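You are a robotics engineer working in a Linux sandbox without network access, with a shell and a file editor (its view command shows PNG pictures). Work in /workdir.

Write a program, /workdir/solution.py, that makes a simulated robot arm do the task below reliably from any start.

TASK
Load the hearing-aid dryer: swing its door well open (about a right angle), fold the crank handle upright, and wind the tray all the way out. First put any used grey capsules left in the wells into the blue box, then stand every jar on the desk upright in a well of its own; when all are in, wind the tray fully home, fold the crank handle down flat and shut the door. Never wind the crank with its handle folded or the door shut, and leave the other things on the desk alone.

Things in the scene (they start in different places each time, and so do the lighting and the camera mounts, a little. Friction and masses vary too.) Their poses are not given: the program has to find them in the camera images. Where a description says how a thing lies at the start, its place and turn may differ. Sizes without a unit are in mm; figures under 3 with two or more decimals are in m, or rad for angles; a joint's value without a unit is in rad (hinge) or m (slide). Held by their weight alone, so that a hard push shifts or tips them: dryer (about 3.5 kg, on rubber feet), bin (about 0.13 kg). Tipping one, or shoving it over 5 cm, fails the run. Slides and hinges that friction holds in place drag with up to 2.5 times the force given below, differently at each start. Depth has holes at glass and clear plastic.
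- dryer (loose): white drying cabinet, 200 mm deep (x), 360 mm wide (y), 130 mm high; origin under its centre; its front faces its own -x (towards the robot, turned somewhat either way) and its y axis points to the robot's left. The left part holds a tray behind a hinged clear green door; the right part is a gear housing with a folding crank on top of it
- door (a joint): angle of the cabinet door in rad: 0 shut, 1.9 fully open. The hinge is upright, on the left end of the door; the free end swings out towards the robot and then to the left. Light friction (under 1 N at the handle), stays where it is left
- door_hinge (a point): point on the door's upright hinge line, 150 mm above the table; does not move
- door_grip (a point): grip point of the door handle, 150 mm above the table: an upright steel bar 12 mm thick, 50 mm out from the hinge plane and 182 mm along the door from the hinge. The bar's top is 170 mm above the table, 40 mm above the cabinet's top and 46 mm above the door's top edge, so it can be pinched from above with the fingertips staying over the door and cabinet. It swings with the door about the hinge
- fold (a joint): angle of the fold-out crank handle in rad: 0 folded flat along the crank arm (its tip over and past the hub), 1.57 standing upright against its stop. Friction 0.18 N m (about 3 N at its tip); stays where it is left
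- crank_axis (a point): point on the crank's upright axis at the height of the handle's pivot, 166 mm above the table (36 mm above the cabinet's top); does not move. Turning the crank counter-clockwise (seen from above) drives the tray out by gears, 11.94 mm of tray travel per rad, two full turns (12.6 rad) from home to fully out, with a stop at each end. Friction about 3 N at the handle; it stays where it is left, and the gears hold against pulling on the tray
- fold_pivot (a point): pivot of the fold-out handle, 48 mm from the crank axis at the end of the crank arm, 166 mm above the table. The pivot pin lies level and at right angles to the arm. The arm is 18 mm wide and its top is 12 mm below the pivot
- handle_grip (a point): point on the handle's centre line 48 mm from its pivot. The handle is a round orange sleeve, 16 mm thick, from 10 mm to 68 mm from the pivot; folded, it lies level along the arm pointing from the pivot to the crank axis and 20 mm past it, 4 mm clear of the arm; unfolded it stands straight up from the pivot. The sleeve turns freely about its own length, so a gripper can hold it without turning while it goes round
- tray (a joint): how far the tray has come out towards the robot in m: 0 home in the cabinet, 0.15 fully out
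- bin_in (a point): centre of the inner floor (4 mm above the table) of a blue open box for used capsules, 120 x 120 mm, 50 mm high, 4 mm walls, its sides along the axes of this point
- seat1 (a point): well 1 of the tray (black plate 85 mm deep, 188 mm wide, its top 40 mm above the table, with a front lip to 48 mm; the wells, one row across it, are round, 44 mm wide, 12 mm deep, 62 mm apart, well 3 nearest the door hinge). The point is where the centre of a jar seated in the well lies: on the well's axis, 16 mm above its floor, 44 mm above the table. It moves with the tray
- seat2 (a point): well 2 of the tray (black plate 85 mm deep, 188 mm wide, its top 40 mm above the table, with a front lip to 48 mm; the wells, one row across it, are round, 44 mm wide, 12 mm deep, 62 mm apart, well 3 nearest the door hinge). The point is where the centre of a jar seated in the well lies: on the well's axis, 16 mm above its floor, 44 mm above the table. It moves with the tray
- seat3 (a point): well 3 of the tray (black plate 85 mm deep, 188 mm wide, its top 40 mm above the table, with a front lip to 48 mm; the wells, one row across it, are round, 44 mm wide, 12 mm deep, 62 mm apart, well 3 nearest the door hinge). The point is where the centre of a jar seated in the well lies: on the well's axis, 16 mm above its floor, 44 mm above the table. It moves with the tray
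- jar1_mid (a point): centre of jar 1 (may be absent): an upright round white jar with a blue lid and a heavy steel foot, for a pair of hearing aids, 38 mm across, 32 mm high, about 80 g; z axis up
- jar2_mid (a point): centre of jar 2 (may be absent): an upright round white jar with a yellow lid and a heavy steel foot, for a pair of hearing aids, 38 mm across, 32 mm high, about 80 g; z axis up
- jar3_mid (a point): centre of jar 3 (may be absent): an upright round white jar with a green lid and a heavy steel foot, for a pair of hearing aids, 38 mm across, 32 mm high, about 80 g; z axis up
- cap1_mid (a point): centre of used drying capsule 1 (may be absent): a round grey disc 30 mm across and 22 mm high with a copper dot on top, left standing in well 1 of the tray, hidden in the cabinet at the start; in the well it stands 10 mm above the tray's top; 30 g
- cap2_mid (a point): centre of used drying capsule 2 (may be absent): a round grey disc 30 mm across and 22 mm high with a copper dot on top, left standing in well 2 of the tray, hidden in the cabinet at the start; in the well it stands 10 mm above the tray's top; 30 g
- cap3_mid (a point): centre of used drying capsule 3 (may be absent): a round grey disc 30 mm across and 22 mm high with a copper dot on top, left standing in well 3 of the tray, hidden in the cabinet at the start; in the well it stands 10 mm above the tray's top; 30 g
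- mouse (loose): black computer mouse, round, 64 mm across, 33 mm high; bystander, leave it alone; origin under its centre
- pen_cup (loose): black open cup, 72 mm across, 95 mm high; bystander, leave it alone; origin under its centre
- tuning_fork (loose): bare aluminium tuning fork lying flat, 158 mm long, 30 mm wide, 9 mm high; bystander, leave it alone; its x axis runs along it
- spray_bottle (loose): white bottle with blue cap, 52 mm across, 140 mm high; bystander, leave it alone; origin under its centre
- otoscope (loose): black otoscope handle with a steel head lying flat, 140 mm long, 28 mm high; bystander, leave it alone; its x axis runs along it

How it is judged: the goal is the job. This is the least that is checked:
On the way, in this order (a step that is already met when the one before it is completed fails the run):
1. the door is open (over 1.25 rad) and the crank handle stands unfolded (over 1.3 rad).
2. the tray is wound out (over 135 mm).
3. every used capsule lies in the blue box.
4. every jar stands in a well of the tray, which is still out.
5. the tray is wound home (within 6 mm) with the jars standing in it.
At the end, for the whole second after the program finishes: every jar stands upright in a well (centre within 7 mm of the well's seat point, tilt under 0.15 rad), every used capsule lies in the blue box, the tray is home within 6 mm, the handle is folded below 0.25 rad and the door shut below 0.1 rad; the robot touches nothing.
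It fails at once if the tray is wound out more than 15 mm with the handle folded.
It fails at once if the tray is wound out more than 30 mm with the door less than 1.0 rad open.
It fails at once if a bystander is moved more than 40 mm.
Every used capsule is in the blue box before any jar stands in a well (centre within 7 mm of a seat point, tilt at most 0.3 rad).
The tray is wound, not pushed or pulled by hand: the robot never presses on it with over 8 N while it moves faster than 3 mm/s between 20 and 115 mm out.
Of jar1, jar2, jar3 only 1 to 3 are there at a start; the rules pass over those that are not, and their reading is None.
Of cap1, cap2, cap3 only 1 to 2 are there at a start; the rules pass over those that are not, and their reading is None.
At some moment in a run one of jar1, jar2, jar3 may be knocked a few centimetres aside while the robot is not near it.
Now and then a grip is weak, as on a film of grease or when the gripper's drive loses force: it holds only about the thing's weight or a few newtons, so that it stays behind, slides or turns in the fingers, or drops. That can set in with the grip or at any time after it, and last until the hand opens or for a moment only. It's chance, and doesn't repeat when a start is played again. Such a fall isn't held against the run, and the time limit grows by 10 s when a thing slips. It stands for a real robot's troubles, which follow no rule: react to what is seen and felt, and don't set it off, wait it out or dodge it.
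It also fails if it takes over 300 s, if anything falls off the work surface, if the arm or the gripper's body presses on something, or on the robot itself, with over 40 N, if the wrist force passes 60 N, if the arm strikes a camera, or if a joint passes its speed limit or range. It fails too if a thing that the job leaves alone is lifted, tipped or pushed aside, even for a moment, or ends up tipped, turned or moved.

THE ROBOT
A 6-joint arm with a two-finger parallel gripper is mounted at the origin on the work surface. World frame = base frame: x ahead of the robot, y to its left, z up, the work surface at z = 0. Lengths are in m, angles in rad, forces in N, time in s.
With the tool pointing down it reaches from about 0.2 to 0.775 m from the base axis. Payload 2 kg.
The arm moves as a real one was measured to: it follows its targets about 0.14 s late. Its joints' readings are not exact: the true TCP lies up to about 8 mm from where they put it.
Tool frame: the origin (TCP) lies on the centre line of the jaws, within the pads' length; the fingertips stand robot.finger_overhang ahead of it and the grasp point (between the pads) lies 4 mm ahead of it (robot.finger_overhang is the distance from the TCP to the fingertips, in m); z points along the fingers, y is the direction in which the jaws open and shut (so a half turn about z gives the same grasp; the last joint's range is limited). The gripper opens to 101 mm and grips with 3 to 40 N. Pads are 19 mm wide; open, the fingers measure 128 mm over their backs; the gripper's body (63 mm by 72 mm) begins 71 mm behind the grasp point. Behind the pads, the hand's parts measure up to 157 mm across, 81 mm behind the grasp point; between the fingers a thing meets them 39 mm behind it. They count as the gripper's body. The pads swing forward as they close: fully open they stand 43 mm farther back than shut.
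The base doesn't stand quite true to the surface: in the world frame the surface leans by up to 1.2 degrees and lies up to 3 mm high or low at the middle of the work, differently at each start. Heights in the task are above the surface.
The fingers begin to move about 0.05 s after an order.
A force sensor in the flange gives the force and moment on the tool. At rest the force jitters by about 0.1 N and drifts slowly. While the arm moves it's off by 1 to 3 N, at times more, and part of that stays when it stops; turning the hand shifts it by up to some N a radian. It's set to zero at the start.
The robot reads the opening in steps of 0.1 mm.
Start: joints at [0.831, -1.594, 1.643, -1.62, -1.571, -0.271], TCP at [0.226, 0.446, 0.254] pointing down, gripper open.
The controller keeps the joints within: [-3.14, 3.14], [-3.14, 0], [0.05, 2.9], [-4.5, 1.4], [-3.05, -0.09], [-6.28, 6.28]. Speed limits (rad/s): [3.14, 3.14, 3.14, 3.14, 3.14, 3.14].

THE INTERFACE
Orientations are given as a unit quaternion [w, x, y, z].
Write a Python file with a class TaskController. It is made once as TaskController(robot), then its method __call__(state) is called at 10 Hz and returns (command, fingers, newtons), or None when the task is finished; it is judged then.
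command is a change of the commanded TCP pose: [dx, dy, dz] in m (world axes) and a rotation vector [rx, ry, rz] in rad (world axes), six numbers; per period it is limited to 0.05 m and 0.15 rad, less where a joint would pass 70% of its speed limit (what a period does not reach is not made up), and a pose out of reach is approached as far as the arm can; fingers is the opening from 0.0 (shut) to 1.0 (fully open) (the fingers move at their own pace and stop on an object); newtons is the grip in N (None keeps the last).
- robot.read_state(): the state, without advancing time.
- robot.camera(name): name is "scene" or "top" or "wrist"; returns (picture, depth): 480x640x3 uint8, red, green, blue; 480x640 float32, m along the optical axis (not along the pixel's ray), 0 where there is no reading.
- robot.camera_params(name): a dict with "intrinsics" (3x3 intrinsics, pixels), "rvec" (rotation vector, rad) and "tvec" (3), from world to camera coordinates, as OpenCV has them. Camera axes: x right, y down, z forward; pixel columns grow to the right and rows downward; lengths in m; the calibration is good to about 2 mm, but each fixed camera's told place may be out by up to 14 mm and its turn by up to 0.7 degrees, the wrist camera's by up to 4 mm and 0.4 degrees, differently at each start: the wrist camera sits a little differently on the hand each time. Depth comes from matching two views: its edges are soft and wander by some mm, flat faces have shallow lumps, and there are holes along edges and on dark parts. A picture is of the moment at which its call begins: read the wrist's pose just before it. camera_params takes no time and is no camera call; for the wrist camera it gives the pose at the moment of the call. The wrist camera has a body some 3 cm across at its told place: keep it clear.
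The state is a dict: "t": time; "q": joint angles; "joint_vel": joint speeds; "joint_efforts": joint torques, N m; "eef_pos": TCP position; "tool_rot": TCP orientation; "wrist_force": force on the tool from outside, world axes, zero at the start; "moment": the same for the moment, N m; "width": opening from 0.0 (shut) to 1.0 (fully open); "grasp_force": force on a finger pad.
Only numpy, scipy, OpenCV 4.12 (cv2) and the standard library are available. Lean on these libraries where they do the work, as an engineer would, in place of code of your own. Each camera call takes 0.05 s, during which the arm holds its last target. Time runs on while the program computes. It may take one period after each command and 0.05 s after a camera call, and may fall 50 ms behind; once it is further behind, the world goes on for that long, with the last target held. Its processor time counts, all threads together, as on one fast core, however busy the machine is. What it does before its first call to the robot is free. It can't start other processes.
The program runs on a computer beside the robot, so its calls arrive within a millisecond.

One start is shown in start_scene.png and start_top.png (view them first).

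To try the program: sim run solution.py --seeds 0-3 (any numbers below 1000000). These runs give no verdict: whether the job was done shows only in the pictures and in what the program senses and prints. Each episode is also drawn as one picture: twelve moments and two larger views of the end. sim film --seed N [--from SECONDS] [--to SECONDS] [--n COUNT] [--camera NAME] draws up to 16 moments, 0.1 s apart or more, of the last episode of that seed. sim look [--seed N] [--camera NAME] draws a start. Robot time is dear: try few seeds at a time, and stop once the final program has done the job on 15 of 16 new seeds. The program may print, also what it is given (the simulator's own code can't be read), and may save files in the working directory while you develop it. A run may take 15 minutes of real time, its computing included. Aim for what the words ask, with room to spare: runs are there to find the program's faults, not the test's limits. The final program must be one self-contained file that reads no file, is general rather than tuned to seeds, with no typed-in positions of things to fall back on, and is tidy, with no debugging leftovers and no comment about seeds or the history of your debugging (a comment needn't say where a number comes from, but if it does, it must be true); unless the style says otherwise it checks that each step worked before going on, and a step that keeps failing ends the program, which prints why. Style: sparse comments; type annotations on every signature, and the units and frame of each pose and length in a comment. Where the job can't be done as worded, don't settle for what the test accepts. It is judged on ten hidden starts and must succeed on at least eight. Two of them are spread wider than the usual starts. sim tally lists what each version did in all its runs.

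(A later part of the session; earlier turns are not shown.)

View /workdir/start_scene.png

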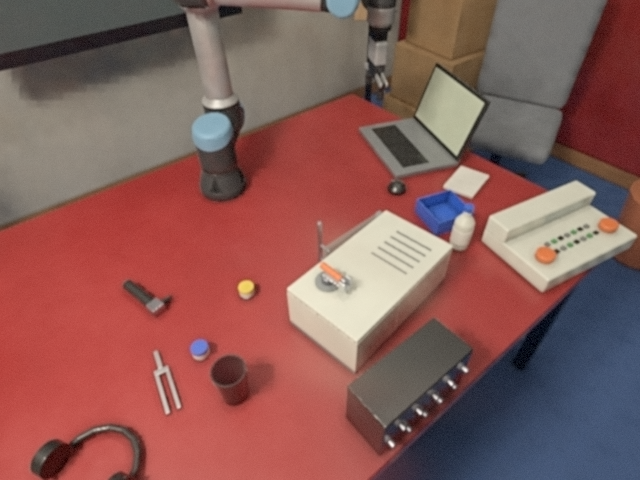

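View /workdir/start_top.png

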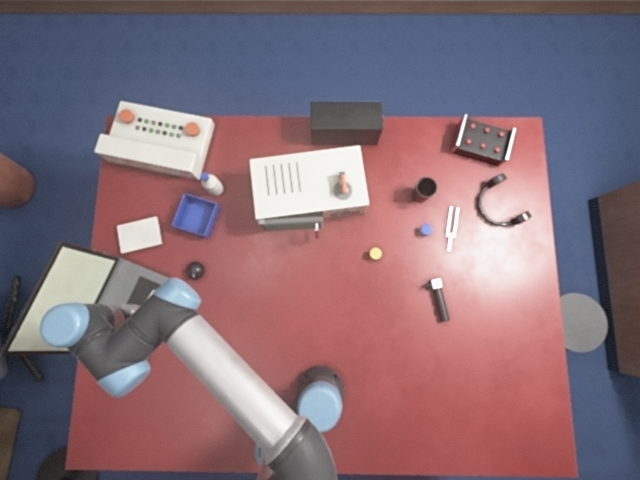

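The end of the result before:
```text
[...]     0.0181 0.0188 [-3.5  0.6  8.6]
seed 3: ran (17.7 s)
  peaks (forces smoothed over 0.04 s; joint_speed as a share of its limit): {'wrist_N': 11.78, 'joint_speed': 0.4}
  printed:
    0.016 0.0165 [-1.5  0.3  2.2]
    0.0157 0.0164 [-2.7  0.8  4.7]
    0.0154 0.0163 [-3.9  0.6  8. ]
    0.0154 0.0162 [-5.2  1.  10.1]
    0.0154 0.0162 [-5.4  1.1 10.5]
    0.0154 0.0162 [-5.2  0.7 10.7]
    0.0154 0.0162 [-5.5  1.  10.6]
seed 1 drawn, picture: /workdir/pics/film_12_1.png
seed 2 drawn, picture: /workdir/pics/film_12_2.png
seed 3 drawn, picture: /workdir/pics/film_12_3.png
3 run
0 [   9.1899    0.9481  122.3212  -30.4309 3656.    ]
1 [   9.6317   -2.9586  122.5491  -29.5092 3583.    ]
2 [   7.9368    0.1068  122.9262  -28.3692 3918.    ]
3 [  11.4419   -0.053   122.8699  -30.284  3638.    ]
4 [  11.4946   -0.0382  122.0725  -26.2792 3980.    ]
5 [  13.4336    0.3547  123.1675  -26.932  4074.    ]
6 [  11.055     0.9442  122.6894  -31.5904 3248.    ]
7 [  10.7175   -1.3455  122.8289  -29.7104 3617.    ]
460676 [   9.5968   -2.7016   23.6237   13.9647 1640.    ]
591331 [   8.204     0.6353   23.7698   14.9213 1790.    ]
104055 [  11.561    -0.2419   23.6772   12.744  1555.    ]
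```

```bash
cd /workdir; mkdir -p src; cat > src/a_base.py <<'E'
"""Loads the hearing-aid dryer.

Lengths are in m, angles in rad, forces in N and times in s. Frames:
  world  the robot's base frame, as the joint readings give it
  desk   z = 0 on the work surface, as one picture shows it; "height" is its z
  dryer  origin on the desk under the cabinet's centre, -x to its front, y to the robot's left
  tool   origin at the TCP, z along the fingers, y across the jaws, camera on the +x side
A Pose is [x, y, z, lean_x, lean_y, yaw] of the TCP in the world frame: the tool points down, is
turned by yaw about z, and is then leant by the rotation vector (lean_x, lean_y, 0).
"""

from collections.abc import Callable, Generator
from typing import NamedTuple, Any, TypeVar

import cv2
import numpy as np
from numpy.typing import ArrayLike
from scipy import ndimage
from scipy.optimize import least_squares
from scipy.spatial.transform import Rotation

T = TypeVar("T")
Array = np.ndarray
Pose = np.ndarray
Command = tuple[Array, float, float]
Motion = Generator[Command, None, T]

# Cabinet, door and crank: m and rad, dryer frame.
CABINET_HALF = np.array([0.100, 0.180])
CABINET_TOP = 0.130
HINGE = np.array([-0.102, 0.174, 0.0])
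BAR_FROM_HINGE = np.array([-0.050, -0.182, 0.0])  # with the door shut
BAR_TOP = 0.170
BAR_WIDTH = 0.012
DOOR_OPEN = 1.65
CRANK_AXIS = np.array([-0.045, -0.105, 0.166])
CRANK_RADIUS = 0.048
CRANK_OUT = 4 * np.pi  # crank angle: 0 at home, where the arm points along +x
TRAY_PER_RAD = 0.01194
SLEEVE_SPAN = (0.010, 0.068)  # from the pivot
SLEEVE_WIDTH = 0.016
UPRIGHT = np.pi / 2

# Hand: m, tool frame.
MAX_GAP = 0.101
FINGER_LINK = 0.055
FINGER_LINK_OFFSET = 0.0032
OPEN_FINGER_MARK = np.array([0.0106, 0.0, -0.0282])  # camera-side face, middle, tip edge

PERIOD = 0.1  # s
TRIES = 5


class StepFailed(Exception):
    """A step of the job can't be completed."""


def wrap(angle: float, period: float = 2 * np.pi) -> float:
    return (angle + period / 2) % period - period / 2


def about_z(angle: float) -> Array:
    return Rotation.from_euler("z", angle).as_matrix()


def tool_rotation(pose: Pose) -> Rotation:
    return Rotation.from_rotvec([pose[3], pose[4], 0.0]) * Rotation.from_euler("xz", [np.pi, pose[5]])


def pad_setback(gap: float) -> float:
    """How far (m, tool -z) the pads stand behind their shut place at this gap (m)."""
    swing = np.array([0.0, gap / 2]) + FINGER_LINK_OFFSET
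    shut, opened = np.sqrt(FINGER_LINK**2 - swing**2)
    return float(shut - opened)


class Frame(NamedTuple):
    origin: Array  # m, world
    axes: Array  # columns: the frame's axes in the world

    @property
    def yaw(self) -> float:
        return float(np.arctan2(self.axes[1, 0], self.axes[0, 0]))

    def to_world(self, points: ArrayLike) -> Array:
        return np.asarray(points) @ self.axes.T + self.origin

    def to_local(self, points: ArrayLike) -> Array:
        return (np.asarray(points) - self.origin) @ self.axes

    def moved(self, x: float, y: float, yaw: float) -> "Frame":
        """This frame shifted (m) and turned (rad) in its own xy plane."""
        return Frame(self.to_world([x, y, 0.0]), self.axes @ about_z(yaw))

    def pose(self, point: ArrayLike, yaw: float) -> Pose:
        """Pose with the TCP at a point (m, this frame), square to the xy plane, turned by yaw."""
        normal = self.axes[:, 2]
        return np.r_[self.to_world(point), -normal[1], normal[0], self.yaw + yaw]


def tool_frame(state: dict[str, Any]) -> Frame:
    rotation = Rotation.from_quat(state["tool_rot"], scalar_first=True)
    return Frame(np.asarray(state["eef_pos"], float), rotation.as_matrix())


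def bar_point(door: float, height: float) -> Array:
    """Point on the door bar (m, dryer frame) at a door angle."""
    return HINGE + about_z(-door) @ BAR_FROM_HINGE + [0.0, 0.0, height]


def handle_point(crank: float, fold: float, along: float) -> Array:
    """Point on the crank handle (m, dryer frame), `along` m from its pivot."""
    return CRANK_AXIS + about_z(crank) @ [CRANK_RADIUS - along * np.cos(fold), 0.0, along * np.sin(fold)]


E
cat > src/b_view.py <<'E'
class View:
    """One picture, with its pixels as points (m, world; NaN without depth or on the hand)."""

    def __init__(self, rgb: Array, depth: Array, intrinsics: Array, camera: Frame, tool: Frame,
                 desk_guess: Frame | None) -> None:
        self.rgb, self.intrinsics, self.camera = rgb, intrinsics, camera
        self.hsv = cv2.cvtColor(cv2.GaussianBlur(rgb, (3, 3), 0), cv2.COLOR_RGB2HSV)
        rows, columns = np.indices(depth.shape)
        self.rays = np.dstack([columns, rows, np.ones(depth.shape)]) @ (camera.axes @ np.linalg.inv(intrinsics)).T
        self.points = camera.origin + self.rays * np.where(depth > 0, depth, np.nan)[..., None]
        self.in_tool = tool.to_local(self.points)
        x, y, z = np.moveaxis(self.in_tool, -1, 0)
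        self.hand = grown((np.abs(x) < 0.05) & (np.abs(y) < 0.1) & (z < 0.021), 4)
        self.points[self.hand] = np.nan
        self.desk = fit_desk(self.points[::4, ::4].reshape(-1, 3), desk_guess)
        self.height = (self.points - self.desk.origin) @ self.desk.axes[:, 2]

    def between(self, low: float, high: float) -> Array:
        """Mask of the pixels between two heights (m)."""
        return (self.height > low) & (self.height < high)

    def coloured(self, hues: tuple[int, int], saturation: int) -> Array:
        return cv2.inRange(self.hsv, (hues[0], saturation, 35), (hues[1], 255, 255)) > 0

    def at_height(self, mask: Array, height: float) -> Array:
        """Where the masked pixels' rays meet a level at this height (m); points in m, world."""
        rays = self.rays[mask]
        drop = height - self.desk.to_local(self.camera.origin)[2]
        return self.camera.origin + rays * (drop / (rays @ self.desk.axes[:, 2]))[:, None]

    def grounded(self, frame: Frame) -> Frame:
        """The frame, set on the desk as this picture shows it."""
        x, y, _ = self.desk.to_local(frame.origin)
        return self.desk.moved(x, y, frame.yaw - self.desk.yaw)


class Cameras:
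    """Takes views, with each camera's told pose corrected."""

    def __init__(self, robot: Any) -> None:
        self.robot = robot
        self.desk: Frame | None = None
        self.wrist_shift = np.zeros(3)  # m, tool frame
        self.fixed: dict[str, Frame] = {}

    def look(self, name: str = "wrist") -> View:
        tool = tool_frame(self.robot.read_state())
        told = self.robot.camera_params(name)
        rgb, depth = self.robot.camera(name)
        axes = Rotation.from_rotvec(np.ravel(told["rvec"])).as_matrix().T
        shift = tool.axes @ self.wrist_shift if name == "wrist" else 0.0
        camera = self.fixed.get(name, Frame(shift - axes @ np.ravel(told["tvec"]), axes))
        return View(rgb, depth, np.asarray(told["intrinsics"], float), camera, tool, self.desk)

    def calibrate_wrist(self) -> None:
        """Finds the wrist camera's true place from the open fingers, whose place is known."""
        view = self.look()
        eye = tool_frame(self.robot.read_state()).to_local(view.camera.origin)
        x, y, z = np.moveaxis(view.in_tool - OPEN_FINGER_MARK, -1, 0)
        off_middle = np.abs(np.abs(y) - MAX_GAP / 2 - 0.007)
        core = (np.abs(x) < 0.008) & (off_middle < 0.007) & (np.abs(z + 0.016) < 0.008)
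        if core.sum() < 200:
            raise StepFailed("the wrist camera doesn't see the fingers")
        face = np.median(x[core])
        flank = (np.abs(x - face) < 0.002) & (off_middle < 0.015) & (np.abs(z + 0.008) < 0.018)
        face += OPEN_FINGER_MARK[0]
        rays = view.in_tool[flank] - eye
        flat = eye + rays * ((face - eye[0]) / rays[:, :1])
        seen = [face, np.percentile(flat[:, 1], [3, 97]).mean(), np.percentile(flat[:, 2], 97)]
        self.wrist_shift = np.clip(OPEN_FINGER_MARK - seen, -0.005, 0.005)

    def register(self, name: str, view: View, seen: Frame, actual: Frame) -> None:
        """Corrects a fixed camera so that the frame it has seen falls on the actual one."""
        origin = actual.to_world(seen.to_local(view.camera.origin))
        self.fixed[name] = Frame(origin, actual.axes @ seen.axes.T @ view.camera.axes)


def grown(mask: Array, pixels: int) -> Array:
    return cv2.dilate(mask.astype(np.uint8), np.ones((2 * pixels + 1,) * 2, np.uint8)) > 0


def blobs(mask: Array, least: int) -> list[Array]:
    """Masks of the connected patches of at least so many pixels, largest first."""
    _, labels, stats, _ = cv2.connectedComponentsWithStats(mask.astype(np.uint8))
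    areas = stats[1:, cv2.CC_STAT_AREA]
    return [labels == index + 1 for index in np.argsort(-areas) if areas[index] >= least]


def fit_desk(points: Array, guess: Frame | None) -> Frame:
    """The desk frame from a picture's points (m, world)."""
    rough = points[:, 2] if guess is None else guess.to_local(points)[:, 2]
    near = np.abs(rough) < (0.05 if guess is None else 0.02)
    if near.sum() < 200:
        if guess is None:
            raise StepFailed("the desk is not in view")
        return guess
    points, rough = points[near], rough[near]
    design = np.c_[points[:, :2], np.ones(len(points))]
    error = rough - np.median(rough)
    for gate in (0.03 if guess is None else 0.008, 0.008, 0.004, 0.003):
        inside = np.abs(error) < gate
        plane = np.linalg.lstsq(design[inside], points[inside, 2], rcond=None)[0]
        error = points[:, 2] - design @ plane
    return Frame(np.array([0.0, 0.0, plane[2]]), Rotation.from_rotvec([plane[1], -plane[0], 0.0]).as_matrix())


def fit_rectangle(view: View, points: Array) -> tuple[Frame, Array]:
    """Frame (x nearest to the world's x) and side lengths (m) of the rectangle round world points."""
    centre, sides, degrees = cv2.minAreaRect(view.desk.to_local(points)[:, :2].astype(np.float32))
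    yaw = wrap(np.radians(degrees), np.pi / 2)
    swapped = abs(wrap(np.radians(degrees) - yaw, np.pi)) > 1.0
    return view.desk.moved(*centre, yaw), np.array(sides[::-1] if swapped else sides)


def find_dryer(view: View) -> Frame:
    level = view.between(CABINET_TOP - 0.008, CABINET_TOP + 0.008)
    white = view.hsv[..., 2] > 0.65 * np.percentile(view.hsv[..., 2][level], 80)
    for blob in blobs(level & white, 1000):
        frame, sides = fit_rectangle(view, view.points[blob])
        if np.abs(sides - 2 * CABINET_HALF).max() < 0.045:
            return refine_dryer(view, frame, 0.005)
    raise StepFailed("the dryer is not in view")


def refine_dryer(view: View, guess: Frame, band: float = 0.003) -> Frame:
    """Fits the cabinet's outline to the visible edges of its top, taken `band` m thick."""
    guess = view.grounded(guess)
    inside = (np.abs(guess.to_local(view.points)[..., :2]) < CABINET_HALF + 0.03).all(axis=-1)
    top = view.between(CABINET_TOP - band, CABINET_TOP + band) & inside
    top = ndimage.binary_fill_holes(cv2.medianBlur(top.astype(np.uint8), 5))
    hidden = grown(view.hand | (view.height > CABINET_TOP + 0.012), 5)
    edge = guess.to_local(view.at_height(grown(top, 1) & grown(~top, 1) & ~hidden, CABINET_TOP))[::3]
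    if len(edge) < 50:
        return guess

    def misfit(change: Array) -> Array:
        local = (edge - [change[0], change[1], 0.0]) @ about_z(change[2])
        return np.r_[(np.abs(local[:, :2]) - CABINET_HALF).max(axis=1), change * [1.0, 1.0, 0.5]]

    rough = least_squares(misfit, np.zeros(3), loss="soft_l1", f_scale=0.002).x
    return guess.moved(*least_squares(misfit, rough, loss="cauchy", f_scale=0.001).x)


def find_bar(view: View, dryer: Frame) -> Array | None:
    """Centre of the door bar's top (m, dryer frame)."""
    local = dryer.to_local(view.points)
    radius = np.linalg.norm((local - HINGE)[..., :2], axis=-1)
    on_arc = (np.abs(radius - np.linalg.norm(BAR_FROM_HINGE)) < 0.025) & (local[..., 0] < -CABINET_HALF[0] - 0.025)
    for blob in blobs(view.between(BAR_TOP - 0.004, BAR_TOP + 0.005) & on_arc, 25):
        return dryer.to_local(view.at_height(blob, BAR_TOP)).mean(axis=0)
    return None


def door_angle(bar: Array) -> float:
    """The door's angle from a point on its bar (m, dryer frame)."""
    return float(np.angle(complex(*BAR_FROM_HINGE[:2]) / complex(*(bar - HINGE)[:2])))


def find_handle(view: View, dryer: Frame) -> tuple[float, float] | None:
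    """The crank's angle within a turn and the handle's fold angle, from the orange sleeve."""
    points = dryer.to_local(view.points[view.coloured((5, 22), 70) & view.between(0.156, 0.245)])
    points = points[np.linalg.norm((points - CRANK_AXIS)[:, :2], axis=1) < CRANK_RADIUS + 0.02]
    if len(points) < 100:
        return None
    points = points[::1 + len(points) // 400]

    def misfit(angles: ArrayLike) -> Array:
        pivot = handle_point(*angles, 0.0)
        axis = handle_point(*angles, 1.0) - pivot
        along = (points - pivot) @ axis
        across = np.linalg.norm(np.cross(points - pivot, axis), axis=1)
        return np.maximum.reduce([across - SLEEVE_WIDTH / 2, SLEEVE_SPAN[0] - along, along - SLEEVE_SPAN[1]])

    grid = [(crank, fold) for crank in np.arange(0.0, 2 * np.pi, 0.2) for fold in np.linspace(0.0, UPRIGHT, 9)]
    starts = sorted(grid, key=lambda angles: np.abs(misfit(angles)).mean())[:4]
    best = min((least_squares(misfit, start, loss="soft_l1", f_scale=0.001) for start in starts),
               key=lambda fit: fit.cost)
    return (wrap(best.x[0]), float(best.x[1])) if np.median(np.abs(best.fun)) < 0.003 else None


E
cat > src/d_arm.py <<'E'
class Arm:
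    """Motions of the arm and hand, as generators of one command a period."""

    def __init__(self, state: dict[str, Any]) -> None:
        self.state = state
        tool = tool_frame(state)
        self.pose: Pose = np.r_[tool.origin, tool.axes[1, 2], -tool.axes[0, 2], tool.yaw]  # as commanded
        self.opening = 1.0
        self.newtons = 20.0

    @property
    def gap(self) -> float:
        """Distance between the pads, m."""
        return self.state["width"] * MAX_GAP

    @property
    def force(self) -> Array:
        """Force on the tool, N, world axes."""
        return np.array(self.state["wrist_force"], float)

    def holds(self, width: float) -> bool:
        """Whether the jaws have stopped on something of this width (m)."""
        return -0.004 < self.gap - width < 0.005

    def step(self, pose: Pose) -> Motion[None]:
        turn = (tool_rotation(pose) * tool_rotation(self.pose).inv()).as_rotvec()
        command = np.r_[pose[:3] - self.pose[:3], turn]
        self.pose = pose.copy()
        yield command, self.opening, self.newtons

    def hold(self, periods: int) -> Motion[Array]:
        """Stays put; returns the mean force."""
        forces = []
        for _ in range(periods):
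            yield from self.step(self.pose)
            forces.append(self.force)
        return np.mean(forces, axis=0)

    def order_gap(self, gap: float) -> None:
        self.opening = gap / MAX_GAP

    def set_gap(self, gap: float, newtons: float = 20.0) -> Motion[None]:
        """Moves the fingers towards a gap (m) until they stand still."""
        self.order_gap(gap)
        self.newtons = newtons
        for count in range(25):
            before = self.gap
            if abs(before - gap) < 0.0005:
                return
            yield from self.step(self.pose)
            if count >= 2 and abs(self.gap - before) < 0.0003:
                return

    def move(self, goal: Pose, speed: float = 0.3, limit: float = 14.0) -> Motion[bool]:
        """Straight move at up to `speed` m/s; stops and returns False on meeting `limit` N."""
        start, rest = self.pose, self.force
        distance, turn = np.linalg.norm((goal - start)[:3]), np.linalg.norm((goal - start)[3:])
        duration = max(np.pi / 2 * max(distance / speed, turn / 1.4), 2.0 * np.sqrt(distance))
        for phase in np.linspace(0.0, np.pi, int(np.ceil(duration / PERIOD)) + 1)[1:]:
            yield from self.step(start + (goal - start) * (1 - np.cos(phase)) / 2)
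            if np.linalg.norm(self.force - rest) > limit:
                yield from self.step(np.r_[self.state["eef_pos"], self.pose[3:]])
                return False
        return True

    def settle(self) -> Motion[None]:
        """Lets the free arm come to rest, and makes up any travel that the controller cut short."""
        goal = self.pose
        for _ in range(3):
            yield from self.hold(4)
            tool = tool_frame(self.state)
            reached = np.r_[tool.origin, tool.axes[1, 2], -tool.axes[0, 2], goal[5] + wrap(tool.yaw - goal[5])]
            if np.abs(reached - goal)[:3].max() < 0.0007 and np.abs(reached - goal)[3:].max() < 0.005:
                return
            self.pose = reached
            yield from self.move(goal)
        raise StepFailed(f"the arm can't reach {goal[:3].round(3)}")

    def follow(self, path: Callable[[float], Pose], start: float, end: float, overrun: float, speed: float,
               width: float, rest: Array) -> Motion[tuple[float, bool]]:
        """Leads a held handle of this width (m) along path(angle), giving way to forces across the path.

        Goes at `speed` m/s, then creeps up to `overrun` rad past `end` feeling for a stop. `rest` is
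        the force reading without load. Returns the angle reached and whether a stop was met.
        """
        sense = np.sign(end - start)
        angle, pace, give, drags = start, 0.0, np.zeros(6), [4.0]
        while (left := sense * (end - angle)) > -overrun:
            ahead = (path(angle + sense * 0.001) - path(angle))[:3] / 0.001
            radius = np.linalg.norm(ahead)
            lagging = angle - sense * 0.15 * pace / radius
            tangent = (path(lagging + sense * 0.001) - path(lagging))[:3] / (0.001 * radius)
            load = self.force - rest
            drag = -load @ tangent
            to_creep = (left - overrun) * radius
            if drag > (np.median(drags) + 6.0 if to_creep < 0.005 and len(drags) > 5 else 17.0):
                yield from self.step(path(lagging - sense * 0.001 / radius) + give)
                return lagging, True
            if self.gap < width - 0.004 or np.linalg.norm(load) > 25.0:
                return lagging, False
            if to_creep > 0.005:
                drags.append(drag)
            across = load + drag * tangent
            give[:3] += 4e-5 * across * max(0.0, 1 - 1.5 / (np.linalg.norm(across) + 1e-9))
            pace = min(speed, pace + 0.012, 0.008 + 2.5 * max(to_creep, 0.0))
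            angle += sense * pace * PERIOD / radius
            yield from self.step(path(angle) + give)
        return angle, False


E
cat > src/e_task.py <<'E'
class TaskController:
    def __init__(self, robot: Any) -> None:
        cv2.setNumThreads(1)
        self.overhang = float(robot.finger_overhang)  # m, TCP to the shut fingertips
        self.arm = Arm(robot.read_state())
        self.cameras = Cameras(robot)
        self.dryer: Frame
        self.door = 0.0  # rad, as last known
        self.crank = 0.0  # rad from home, as last known
        self.job = self.run()

    def __call__(self, state: dict[str, Any]) -> Command | None:
        self.arm.state = state
        try:
            return next(self.job, None)
        except StepFailed as reason:
            print(f"Stopped: {reason}")
            return None

    def run(self) -> Motion[None]:
        yield from self.survey()
        yield from self.swing_door(DOOR_OPEN)
        yield from self.fold_handle(UPRIGHT)
        yield from self.wind(CRANK_OUT)
        for x,y,z in ((-0.2,0.07,0.27),(-0.2,0.07,0.16),(-0.2,0.07,0.11),(-0.2,0.07,0.27)):
            yield from self.arm.move(self.dryer.pose([x,y,z],-np.pi/2)); yield from self.arm.settle()
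            self.cameras.look()
        yield from self.wind(0.0)
        yield from self.fold_handle(0.0)
        yield from self.swing_door(0.0)

    def tip_reach(self, gap: float) -> float:
        """Distance (m) from the TCP to the fingertips at this gap (m)."""
        return self.overhang - pad_setback(gap)

    def lifted(self, pose: Pose, height: float) -> Pose:
        """The pose, raised square to the desk to at least this height (m)."""
        rise = max(0.0, height - self.dryer.to_local(pose[:3])[2])
        return pose + np.r_[rise * self.dryer.axes[:, 2], 0.0, 0.0, 0.0]

    def travel(self, goal: Pose, gap: float | None = None, height: float = 0.275) -> Motion[None]:
        """Goes up to a height (m), across, setting the gap (m) on the way, and down to the goal."""
        for leg, pose in enumerate([self.lifted(self.arm.pose, height), self.lifted(goal, height), goal]):
            if leg == 1 and gap is not None:
                self.arm.order_gap(gap)
            if not (yield from self.arm.move(pose)):
                raise StepFailed("the hand met something on its way")
        yield from self.arm.settle()

    def survey(self) -> Motion[None]:
        self.cameras.calibrate_wrist()
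        overhead = self.cameras.look("top")
        self.dryer = rough = find_dryer(overhead)
        yield from self.travel(rough.pose([-0.08, 0.0, 0.34], 0.0), height=0.0)
        self.dryer = self.cameras.desk = refine_dryer(self.cameras.look(), rough)
        self.cameras.register("top", overhead, rough, self.dryer)

    def look_at_dryer(self, point: ArrayLike, yaw: float, height: float = 0.275) -> Motion[View]:
        """Takes a wrist view with the TCP at a point (m, dryer frame) and updates the dryer frame."""
        yield from self.travel(self.dryer.pose(point, yaw), MAX_GAP, height)
        yield from self.arm.set_gap(MAX_GAP)
        view = self.cameras.look()
        self.dryer = refine_dryer(view, self.dryer)
        return view

    def work_handle(self, path: Callable[[float], Pose], start: float, end: float, overrun: float, speed: float,
                    width: float, newtons: float) -> Motion[tuple[float, bool]]:
        """Pinches a handle from above at path(start), leads it as Arm.follow does, and lets go."""
        arm, grip, result = self.arm, path(start), (start, False)
        gap = width + 0.022
        yield from self.travel(self.lifted(grip, self.dryer.to_local(arm.pose[:3])[2]), gap, 0.0)
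        yield from arm.set_gap(gap)
        if (yield from arm.move(grip, 0.1, 8.0)):
            yield from arm.hold(3)
            rest = yield from arm.hold(2)
            yield from arm.set_gap(0.0, newtons)
            if arm.holds(width):
                result = yield from arm.follow(path, start, end, overrun, speed, width, rest)
                yield from arm.hold(2)
        yield from arm.set_gap(gap)
        return result

    def see_bar(self) -> Motion[Array]:
        """Centre of the door bar's top (m, dryer frame)."""
        for door, height in ((self.door, 0.23), (0.4, 0.33), (1.3, 0.33)):
            view = yield from self.look_at_dryer(bar_point(door, height), self.door_yaw(door))
            bar = find_bar(view, self.dryer)
            if bar is not None:
                self.door = door_angle(bar)
                return bar
        raise StepFailed("the door's handle is not in view")

    @staticmethod
    def door_yaw(door: float) -> float:
        """Tool yaw (dryer frame) with the jaws closing along the bar's way."""
        return float(np.arctan2(-BAR_FROM_HINGE[1], -BAR_FROM_HINGE[0])) - door

    def swing_door(self, goal: float) -> Motion[None]:
        shutting = goal == 0.0
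        for attempt in range(TRIES + 1):
            bar = yield from self.see_bar()
            if abs(self.door - goal) < (0.035 if shutting else 0.08):
                return
            if attempt == TRIES:
                raise StepFailed(f"the door stays at {self.door:.2f} rad")
            offset = bar - bar_point(self.door, BAR_TOP)
            height = BAR_TOP - 0.026 + self.tip_reach(BAR_WIDTH)

            def path(door: float) -> Pose:
                return self.dryer.pose(bar_point(door, height) + offset, self.door_yaw(door))

            self.door, _ = yield from self.work_handle(path, self.door, goal, 0.03 if shutting else 0.0, 0.1,
                                                       BAR_WIDTH, 15.0)

    def see_handle(self) -> Motion[float]:
        """Updates the crank angle and returns the handle's fold angle."""
        for shift in ([0.0, 0.0, 0.11], [-0.03, 0.03, 0.14]):
            view = yield from self.look_at_dryer(CRANK_AXIS + shift, 0.0)
            angles = find_handle(view, self.dryer)
            if angles is not None:
                self.crank += wrap(angles[0] - self.crank)
                return angles[1]
        raise StepFailed("the crank handle is not in view")

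    def fold_handle(self, goal: float) -> Motion[None]:
        for attempt in range(TRIES + 1):
            fold = yield from self.see_handle()
            if abs(fold - goal) < 0.1:
                return
            if attempt == TRIES:
                raise StepFailed(f"the crank handle stays at {fold:.2f} rad")
            above = [0.0, 0.0, self.tip_reach(SLEEVE_WIDTH) - 0.008]

            def path(angle: float) -> Pose:
                return self.dryer.pose(handle_point(self.crank, angle, 0.056) + above, wrap(self.crank, np.pi))

            yield from self.work_handle(path, fold, goal, 0.12, 0.04, SLEEVE_WIDTH, 20.0)

    def wind(self, goal: float) -> Motion[None]:
        along = SLEEVE_SPAN[1] - 0.028 + self.tip_reach(SLEEVE_WIDTH)

        def path(crank: float) -> Pose:
            return self.dryer.pose(handle_point(crank, UPRIGHT, along), 0.0)

        for attempt in range(TRIES + 1):
            yield from self.fold_handle(UPRIGHT)
            if abs(self.crank - goal) < 0.12:
                return
            if attempt == TRIES:
                raise StepFailed(f"the crank stays {self.crank:.2f} rad from home")
            self.crank, _ = yield from self.work_handle(path, self.crank, goal, 0.1, 0.06, SLEEVE_WIDTH, 30.0)
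E
cat > hooks.py <<'E'


# ---- development hooks ----
import pickle as _pk, os as _os, traceback as _tb, time as _time
_G={'t':0,'log':[],'n':0}
np.set_printoptions(precision=4,suppress=True,linewidth=200)
def _fmt(r):
    if isinstance(r,Frame): return f'F({r.origin},{r.yaw:.4f})'
    if isinstance(r,(float,np.floating)): return f'{r:.4f}'
    if isinstance(r,(tuple,list)): return '('+', '.join(_fmt(x) for x in r)+')'
    if isinstance(r,np.ndarray) and r.size>12: return f'arr{r.shape}'
    if callable(r) or isinstance(r,View): return '.'
    return str(r).replace('\n','')
def _say(*a):
    _G['f'].write(f"{_G['t']:6.1f} "+' '.join(str(x) for x in a)+'\n'); _G['f'].flush()
def _wf(n):
    f=globals()[n]
    def g(*a,**k):
        t=_time.process_time(); r=f(*a,**k); _say('   ',n,f'v{_G["n"]-1}',_fmt(r),f'[{_time.process_time()-t:.2f}s]'); return r
    globals()[n]=g
for _n in list(globals()):
    if _n.startswith(('find_','refine_','choose_')): _wf(_n)
import inspect as _in
def _wg(c,n):
    f=getattr(c,n)
    def g(s,*a,**k):
        _say(n,_fmt(a)); r=yield from f(s,*a,**k); _say(n,'->',_fmt(r)); return r
    setattr(c,n,g)
for _n,_f in list(vars(TaskController).items()):
    if _in.isgeneratorfunction(_f) and _n not in('travel','look_at_dryer','see_bar','work_handle','look_from'): _wg(TaskController,_n)
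_wg(Arm,'follow')
_mv=Arm.move
def _move(s,*a,**k):
    r=yield from _mv(s,*a,**k)
    if not r: _say('!! contact',s.pose,'goal',a[0],s.force)
    return r
Arm.move=_move
_vi=View.__init__
def _vinit(s,rgb,depth,K,cam,tool,desk):
    _pk.dump((rgb,depth,K,tuple(cam),tuple(tool),None if desk is None else tuple(desk),tuple(_G['c'].dryer) if hasattr(_G['c'],'dryer') else None),open(f"{_G['d']}/v{_G['n']}.pkl",'wb')); _G['n']+=1
    _vi(s,rgb,depth,K,cam,tool,desk)
View.__init__=_vinit
_TC=TaskController
class TaskController(_TC):
    def __init__(s,robot):
        k=int(abs(robot.camera_params('top')['tvec'][0])*1e7); _G['d']=f'runs/{k}'; _os.makedirs(_G['d'],exist_ok=True); print('KEY',k)
        for x in _os.listdir(_G['d']): _os.remove(_G['d']+'/'+x)
        _G.update(f=open(_G['d']+'/log.txt','w'),c=s,n=0,log=[],t=0)
        super().__init__(robot)
    def __call__(s,st):
        _G['t']=st['t']; _G['log'].append(np.r_[st['t'],st['eef_pos'],s.arm.pose,st['wrist_force'],st['width']*101,st['grasp_force'],s.arm.opening*101,st['q']])
        try: r=super().__call__(st)
        except Exception: print(_tb.format_exc()); r=None
        if r is None: np.save(_G['d']+'/trace.npy',np.array(_G['log'])); _say('END')
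        return r
E
cat > go.sh <<'E'
#!/bin/bash
# usage: go.sh seeds [extra hook file]
cd /workdir; cat src/*.py > solution.py; cat solution.py hooks.py $2 > dev.py
sim run dev.py --seeds $1 > last.txt; cat last.txt
awk '/^seed [0-9]+:/{s=$2; sub(":","",s)} /KEY/{print s,$2}' last.txt | while read s k; do ln -sfn $k runs/s$s; done
E
cat > tr.py <<'E'
import numpy as np,sys
np.set_printoptions(precision=1,suppress=True,linewidth=200,floatmode='fixed')
T=np.load(f'runs/s{sys.argv[1]}/trace.npy'); a,b=map(float,sys.argv[2:4]); k=int(sys.argv[4]) if len(sys.argv)>4 else 1
for r in T[(T[:,0]>=a)&(T[:,0]<=b)][::k]: print(f'{r[0]:.1f}',r[1:4]*1000,'err',(r[4:7]-r[1:4])*1000,'F',r[10:13],'w/g/o',r[13:16])
E
chmod +x go.sh; mkdir -p runs; time ./go.sh 3; cat runs/s3/log.txt
```

```text
seed 3: ran (106.15 s)
  peaks (forces smoothed over 0.04 s; joint_speed as a share of its limit): {'wrist_N': 22.76, 'joint_speed': 0.5}
  printed:
    KEY 104055
seed 3 drawn, picture: /workdir/pics/film_13_3.png
1 run
   0.0 run ()
   0.0 survey ()
   0.0     refine_dryer v1 F([ 0.6527 -0.0159  0.0034],-0.0367) [0.04s]
   0.0     find_dryer v1 F([ 0.6527 -0.0159  0.0034],-0.0367) [0.05s]
   3.7     refine_dryer v2 F([ 0.6646 -0.0046  0.0079],-0.0461) [0.03s]
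   3.7 survey -> None
   3.7 swing_door (1.6500)
   6.2     refine_dryer v3 F([ 0.6621 -0.0008  0.0082],-0.0499) [0.02s]
   6.2     find_bar v3 [-0.1535 -0.0102  0.17  ] [0.02s]
   8.8 follow (., 0.0048, 1.6500, 0.0000, 0.1000, 0.0120, [-0.2379 -0.0964  0.0519])
  12.8 follow -> (1.6508, False)
  15.0     refine_dryer v4 F([ 0.6621 -0.0008  0.0074],-0.0499) [0.02s]
  15.0     find_bar v4 [-0.2776  0.2393  0.17  ] [0.02s]
  15.0 swing_door -> None
  15.0 fold_handle (1.5708)
  15.0 see_handle ()
  18.2     refine_dryer v5 F([ 0.6665 -0.0013  0.0077],-0.0516) [0.02s]
  18.2     find_handle v5 (-0.0602, 0.0645) [0.04s]
  18.2 see_handle -> 0.0645
  21.4 follow (., 0.0645, 1.5708, 0.1200, 0.0400, 0.0160, [ 0.2525 -1.2696 -0.0222])
  24.9 follow -> (1.6003, False)
  25.5 see_handle ()
  26.9     refine_dryer v6 F([ 0.6666 -0.0009  0.0077],-0.0515) [0.02s]
  26.9     find_handle v6 (-0.0646, 1.3281) [0.04s]
  26.9 see_handle -> 1.3281
  29.4 follow (., 1.3281, 1.5708, 0.1200, 0.0400, 0.0160, [ 0.2701 -1.0491 -0.0566])
  31.6 follow -> (1.7007, False)
  32.1 see_handle ()
  33.5     refine_dryer v7 F([ 0.6697 -0.0017  0.0078],-0.0414) [0.02s]
  33.5     find_handle v7 (-0.0407, 1.5206) [0.03s]
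  33.5 see_handle -> 1.5206
  33.5 fold_handle -> None
  33.5 wind (12.5664)
  33.5 fold_handle (1.5708)
  33.5 see_handle ()
  34.2     refine_dryer v8 F([ 0.6698 -0.0017  0.0077],-0.0411) [0.02s]
  34.2     find_handle v8 (-0.0326, 1.5203) [0.04s]
  34.2 see_handle -> 1.5203
  34.2 fold_handle -> None
  37.0 follow (., -0.0326, 12.5664, 0.1000, 0.0600, 0.0160, [-0.0295 -1.1547  0.0553])
  48.8 follow -> (12.6742, False)
  49.2 fold_handle (1.5708)
  49.2 see_handle ()
  50.6     refine_dryer v9 F([ 0.6697 -0.0017  0.0077],-0.0401) [0.02s]
  50.6     find_handle v9 (-0.0348, 1.5189) [0.03s]
  50.6 see_handle -> 1.5189
  50.6 fold_handle -> None
  50.6 wind -> None
  56.4 wind (0.0000)
  56.4 fold_handle (1.5708)
  56.4 see_handle ()
  58.9     refine_dryer v14 F([ 0.6697 -0.0018  0.0077],-0.0403) [0.02s]
  58.9     find_handle v14 (-0.0258, 1.5197) [0.04s]
  58.9 see_handle -> 1.5197
  58.9 fold_handle -> None
  61.6 follow (., 12.5406, 0.0000, 0.1000, 0.0600, 0.0160, [ 0.195  -1.0382  0.2456])
  73.3 follow -> (-0.0573, True)
  73.8 fold_handle (1.5708)
  73.8 see_handle ()
  75.2     refine_dryer v15 F([ 0.6697 -0.0017  0.0077],-0.0389) [0.02s]
  75.2     find_handle v15 (-0.0348, 1.5215) [0.03s]
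  75.2 see_handle -> 1.5215
  75.2 fold_handle -> None
  75.2 wind -> None
  75.2 fold_handle (0.0000)
  75.2 see_handle ()
  75.8     refine_dryer v16 F([ 0.6698 -0.0017  0.0077],-0.0404) [0.02s]
  75.8     find_handle v16 (-0.0372, 1.5168) [0.03s]
  75.8 see_handle -> 1.5168
  78.3 follow (., 1.5168, 0.0000, 0.1200, 0.0400, 0.0160, [ 0.0192 -1.4191 -0.1023])
  82.3 follow -> (-0.1205, False)
  82.8 see_handle ()
  84.2     refine_dryer v17 F([ 0.6699 -0.0016  0.0077],-0.0412) [0.02s]
  84.2     find_handle v17 (-0.0538, 0.2511) [0.04s]
  84.2 see_handle -> 0.2511
  87.2 follow (., 0.2511, 0.0000, 0.1200, 0.0400, 0.0160, [ 0.0164 -1.0061 -0.0209])
  89.4 follow -> (-0.0915, True)
  89.9 see_handle ()
  91.3     refine_dryer v18 F([ 0.6699 -0.0018  0.0077],-0.0407) [0.02s]
  91.3     find_handle v18 (-0.0573, -0.0059) [0.03s]
  91.3 see_handle -> -0.0059
  91.3 fold_handle -> None
  91.3 swing_door (0.0000)
  94.5     refine_dryer v19 F([ 0.6699 -0.0018  0.0076],-0.0408) [0.02s]
  94.5     find_bar v19 [-0.2818  0.2394  0.17  ] [0.02s]
  97.1 follow (., 1.6517, 0.0000, 0.0300, 0.1000, 0.0120, [-0.0028 -1.4868  0.0292])
 102.5 follow -> (-0.0213, True)
 104.8     refine_dryer v20 F([ 0.6654 -0.0015  0.0082],-0.0424) [0.02s]
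 104.8     find_bar v20 [-0.1504 -0.0117  0.17  ] [0.01s]
 104.8 swing_door -> None
 104.8 run -> None
 104.8 END

real	1m26.631s
user	0m0.040s
sys	0m0.015s
```

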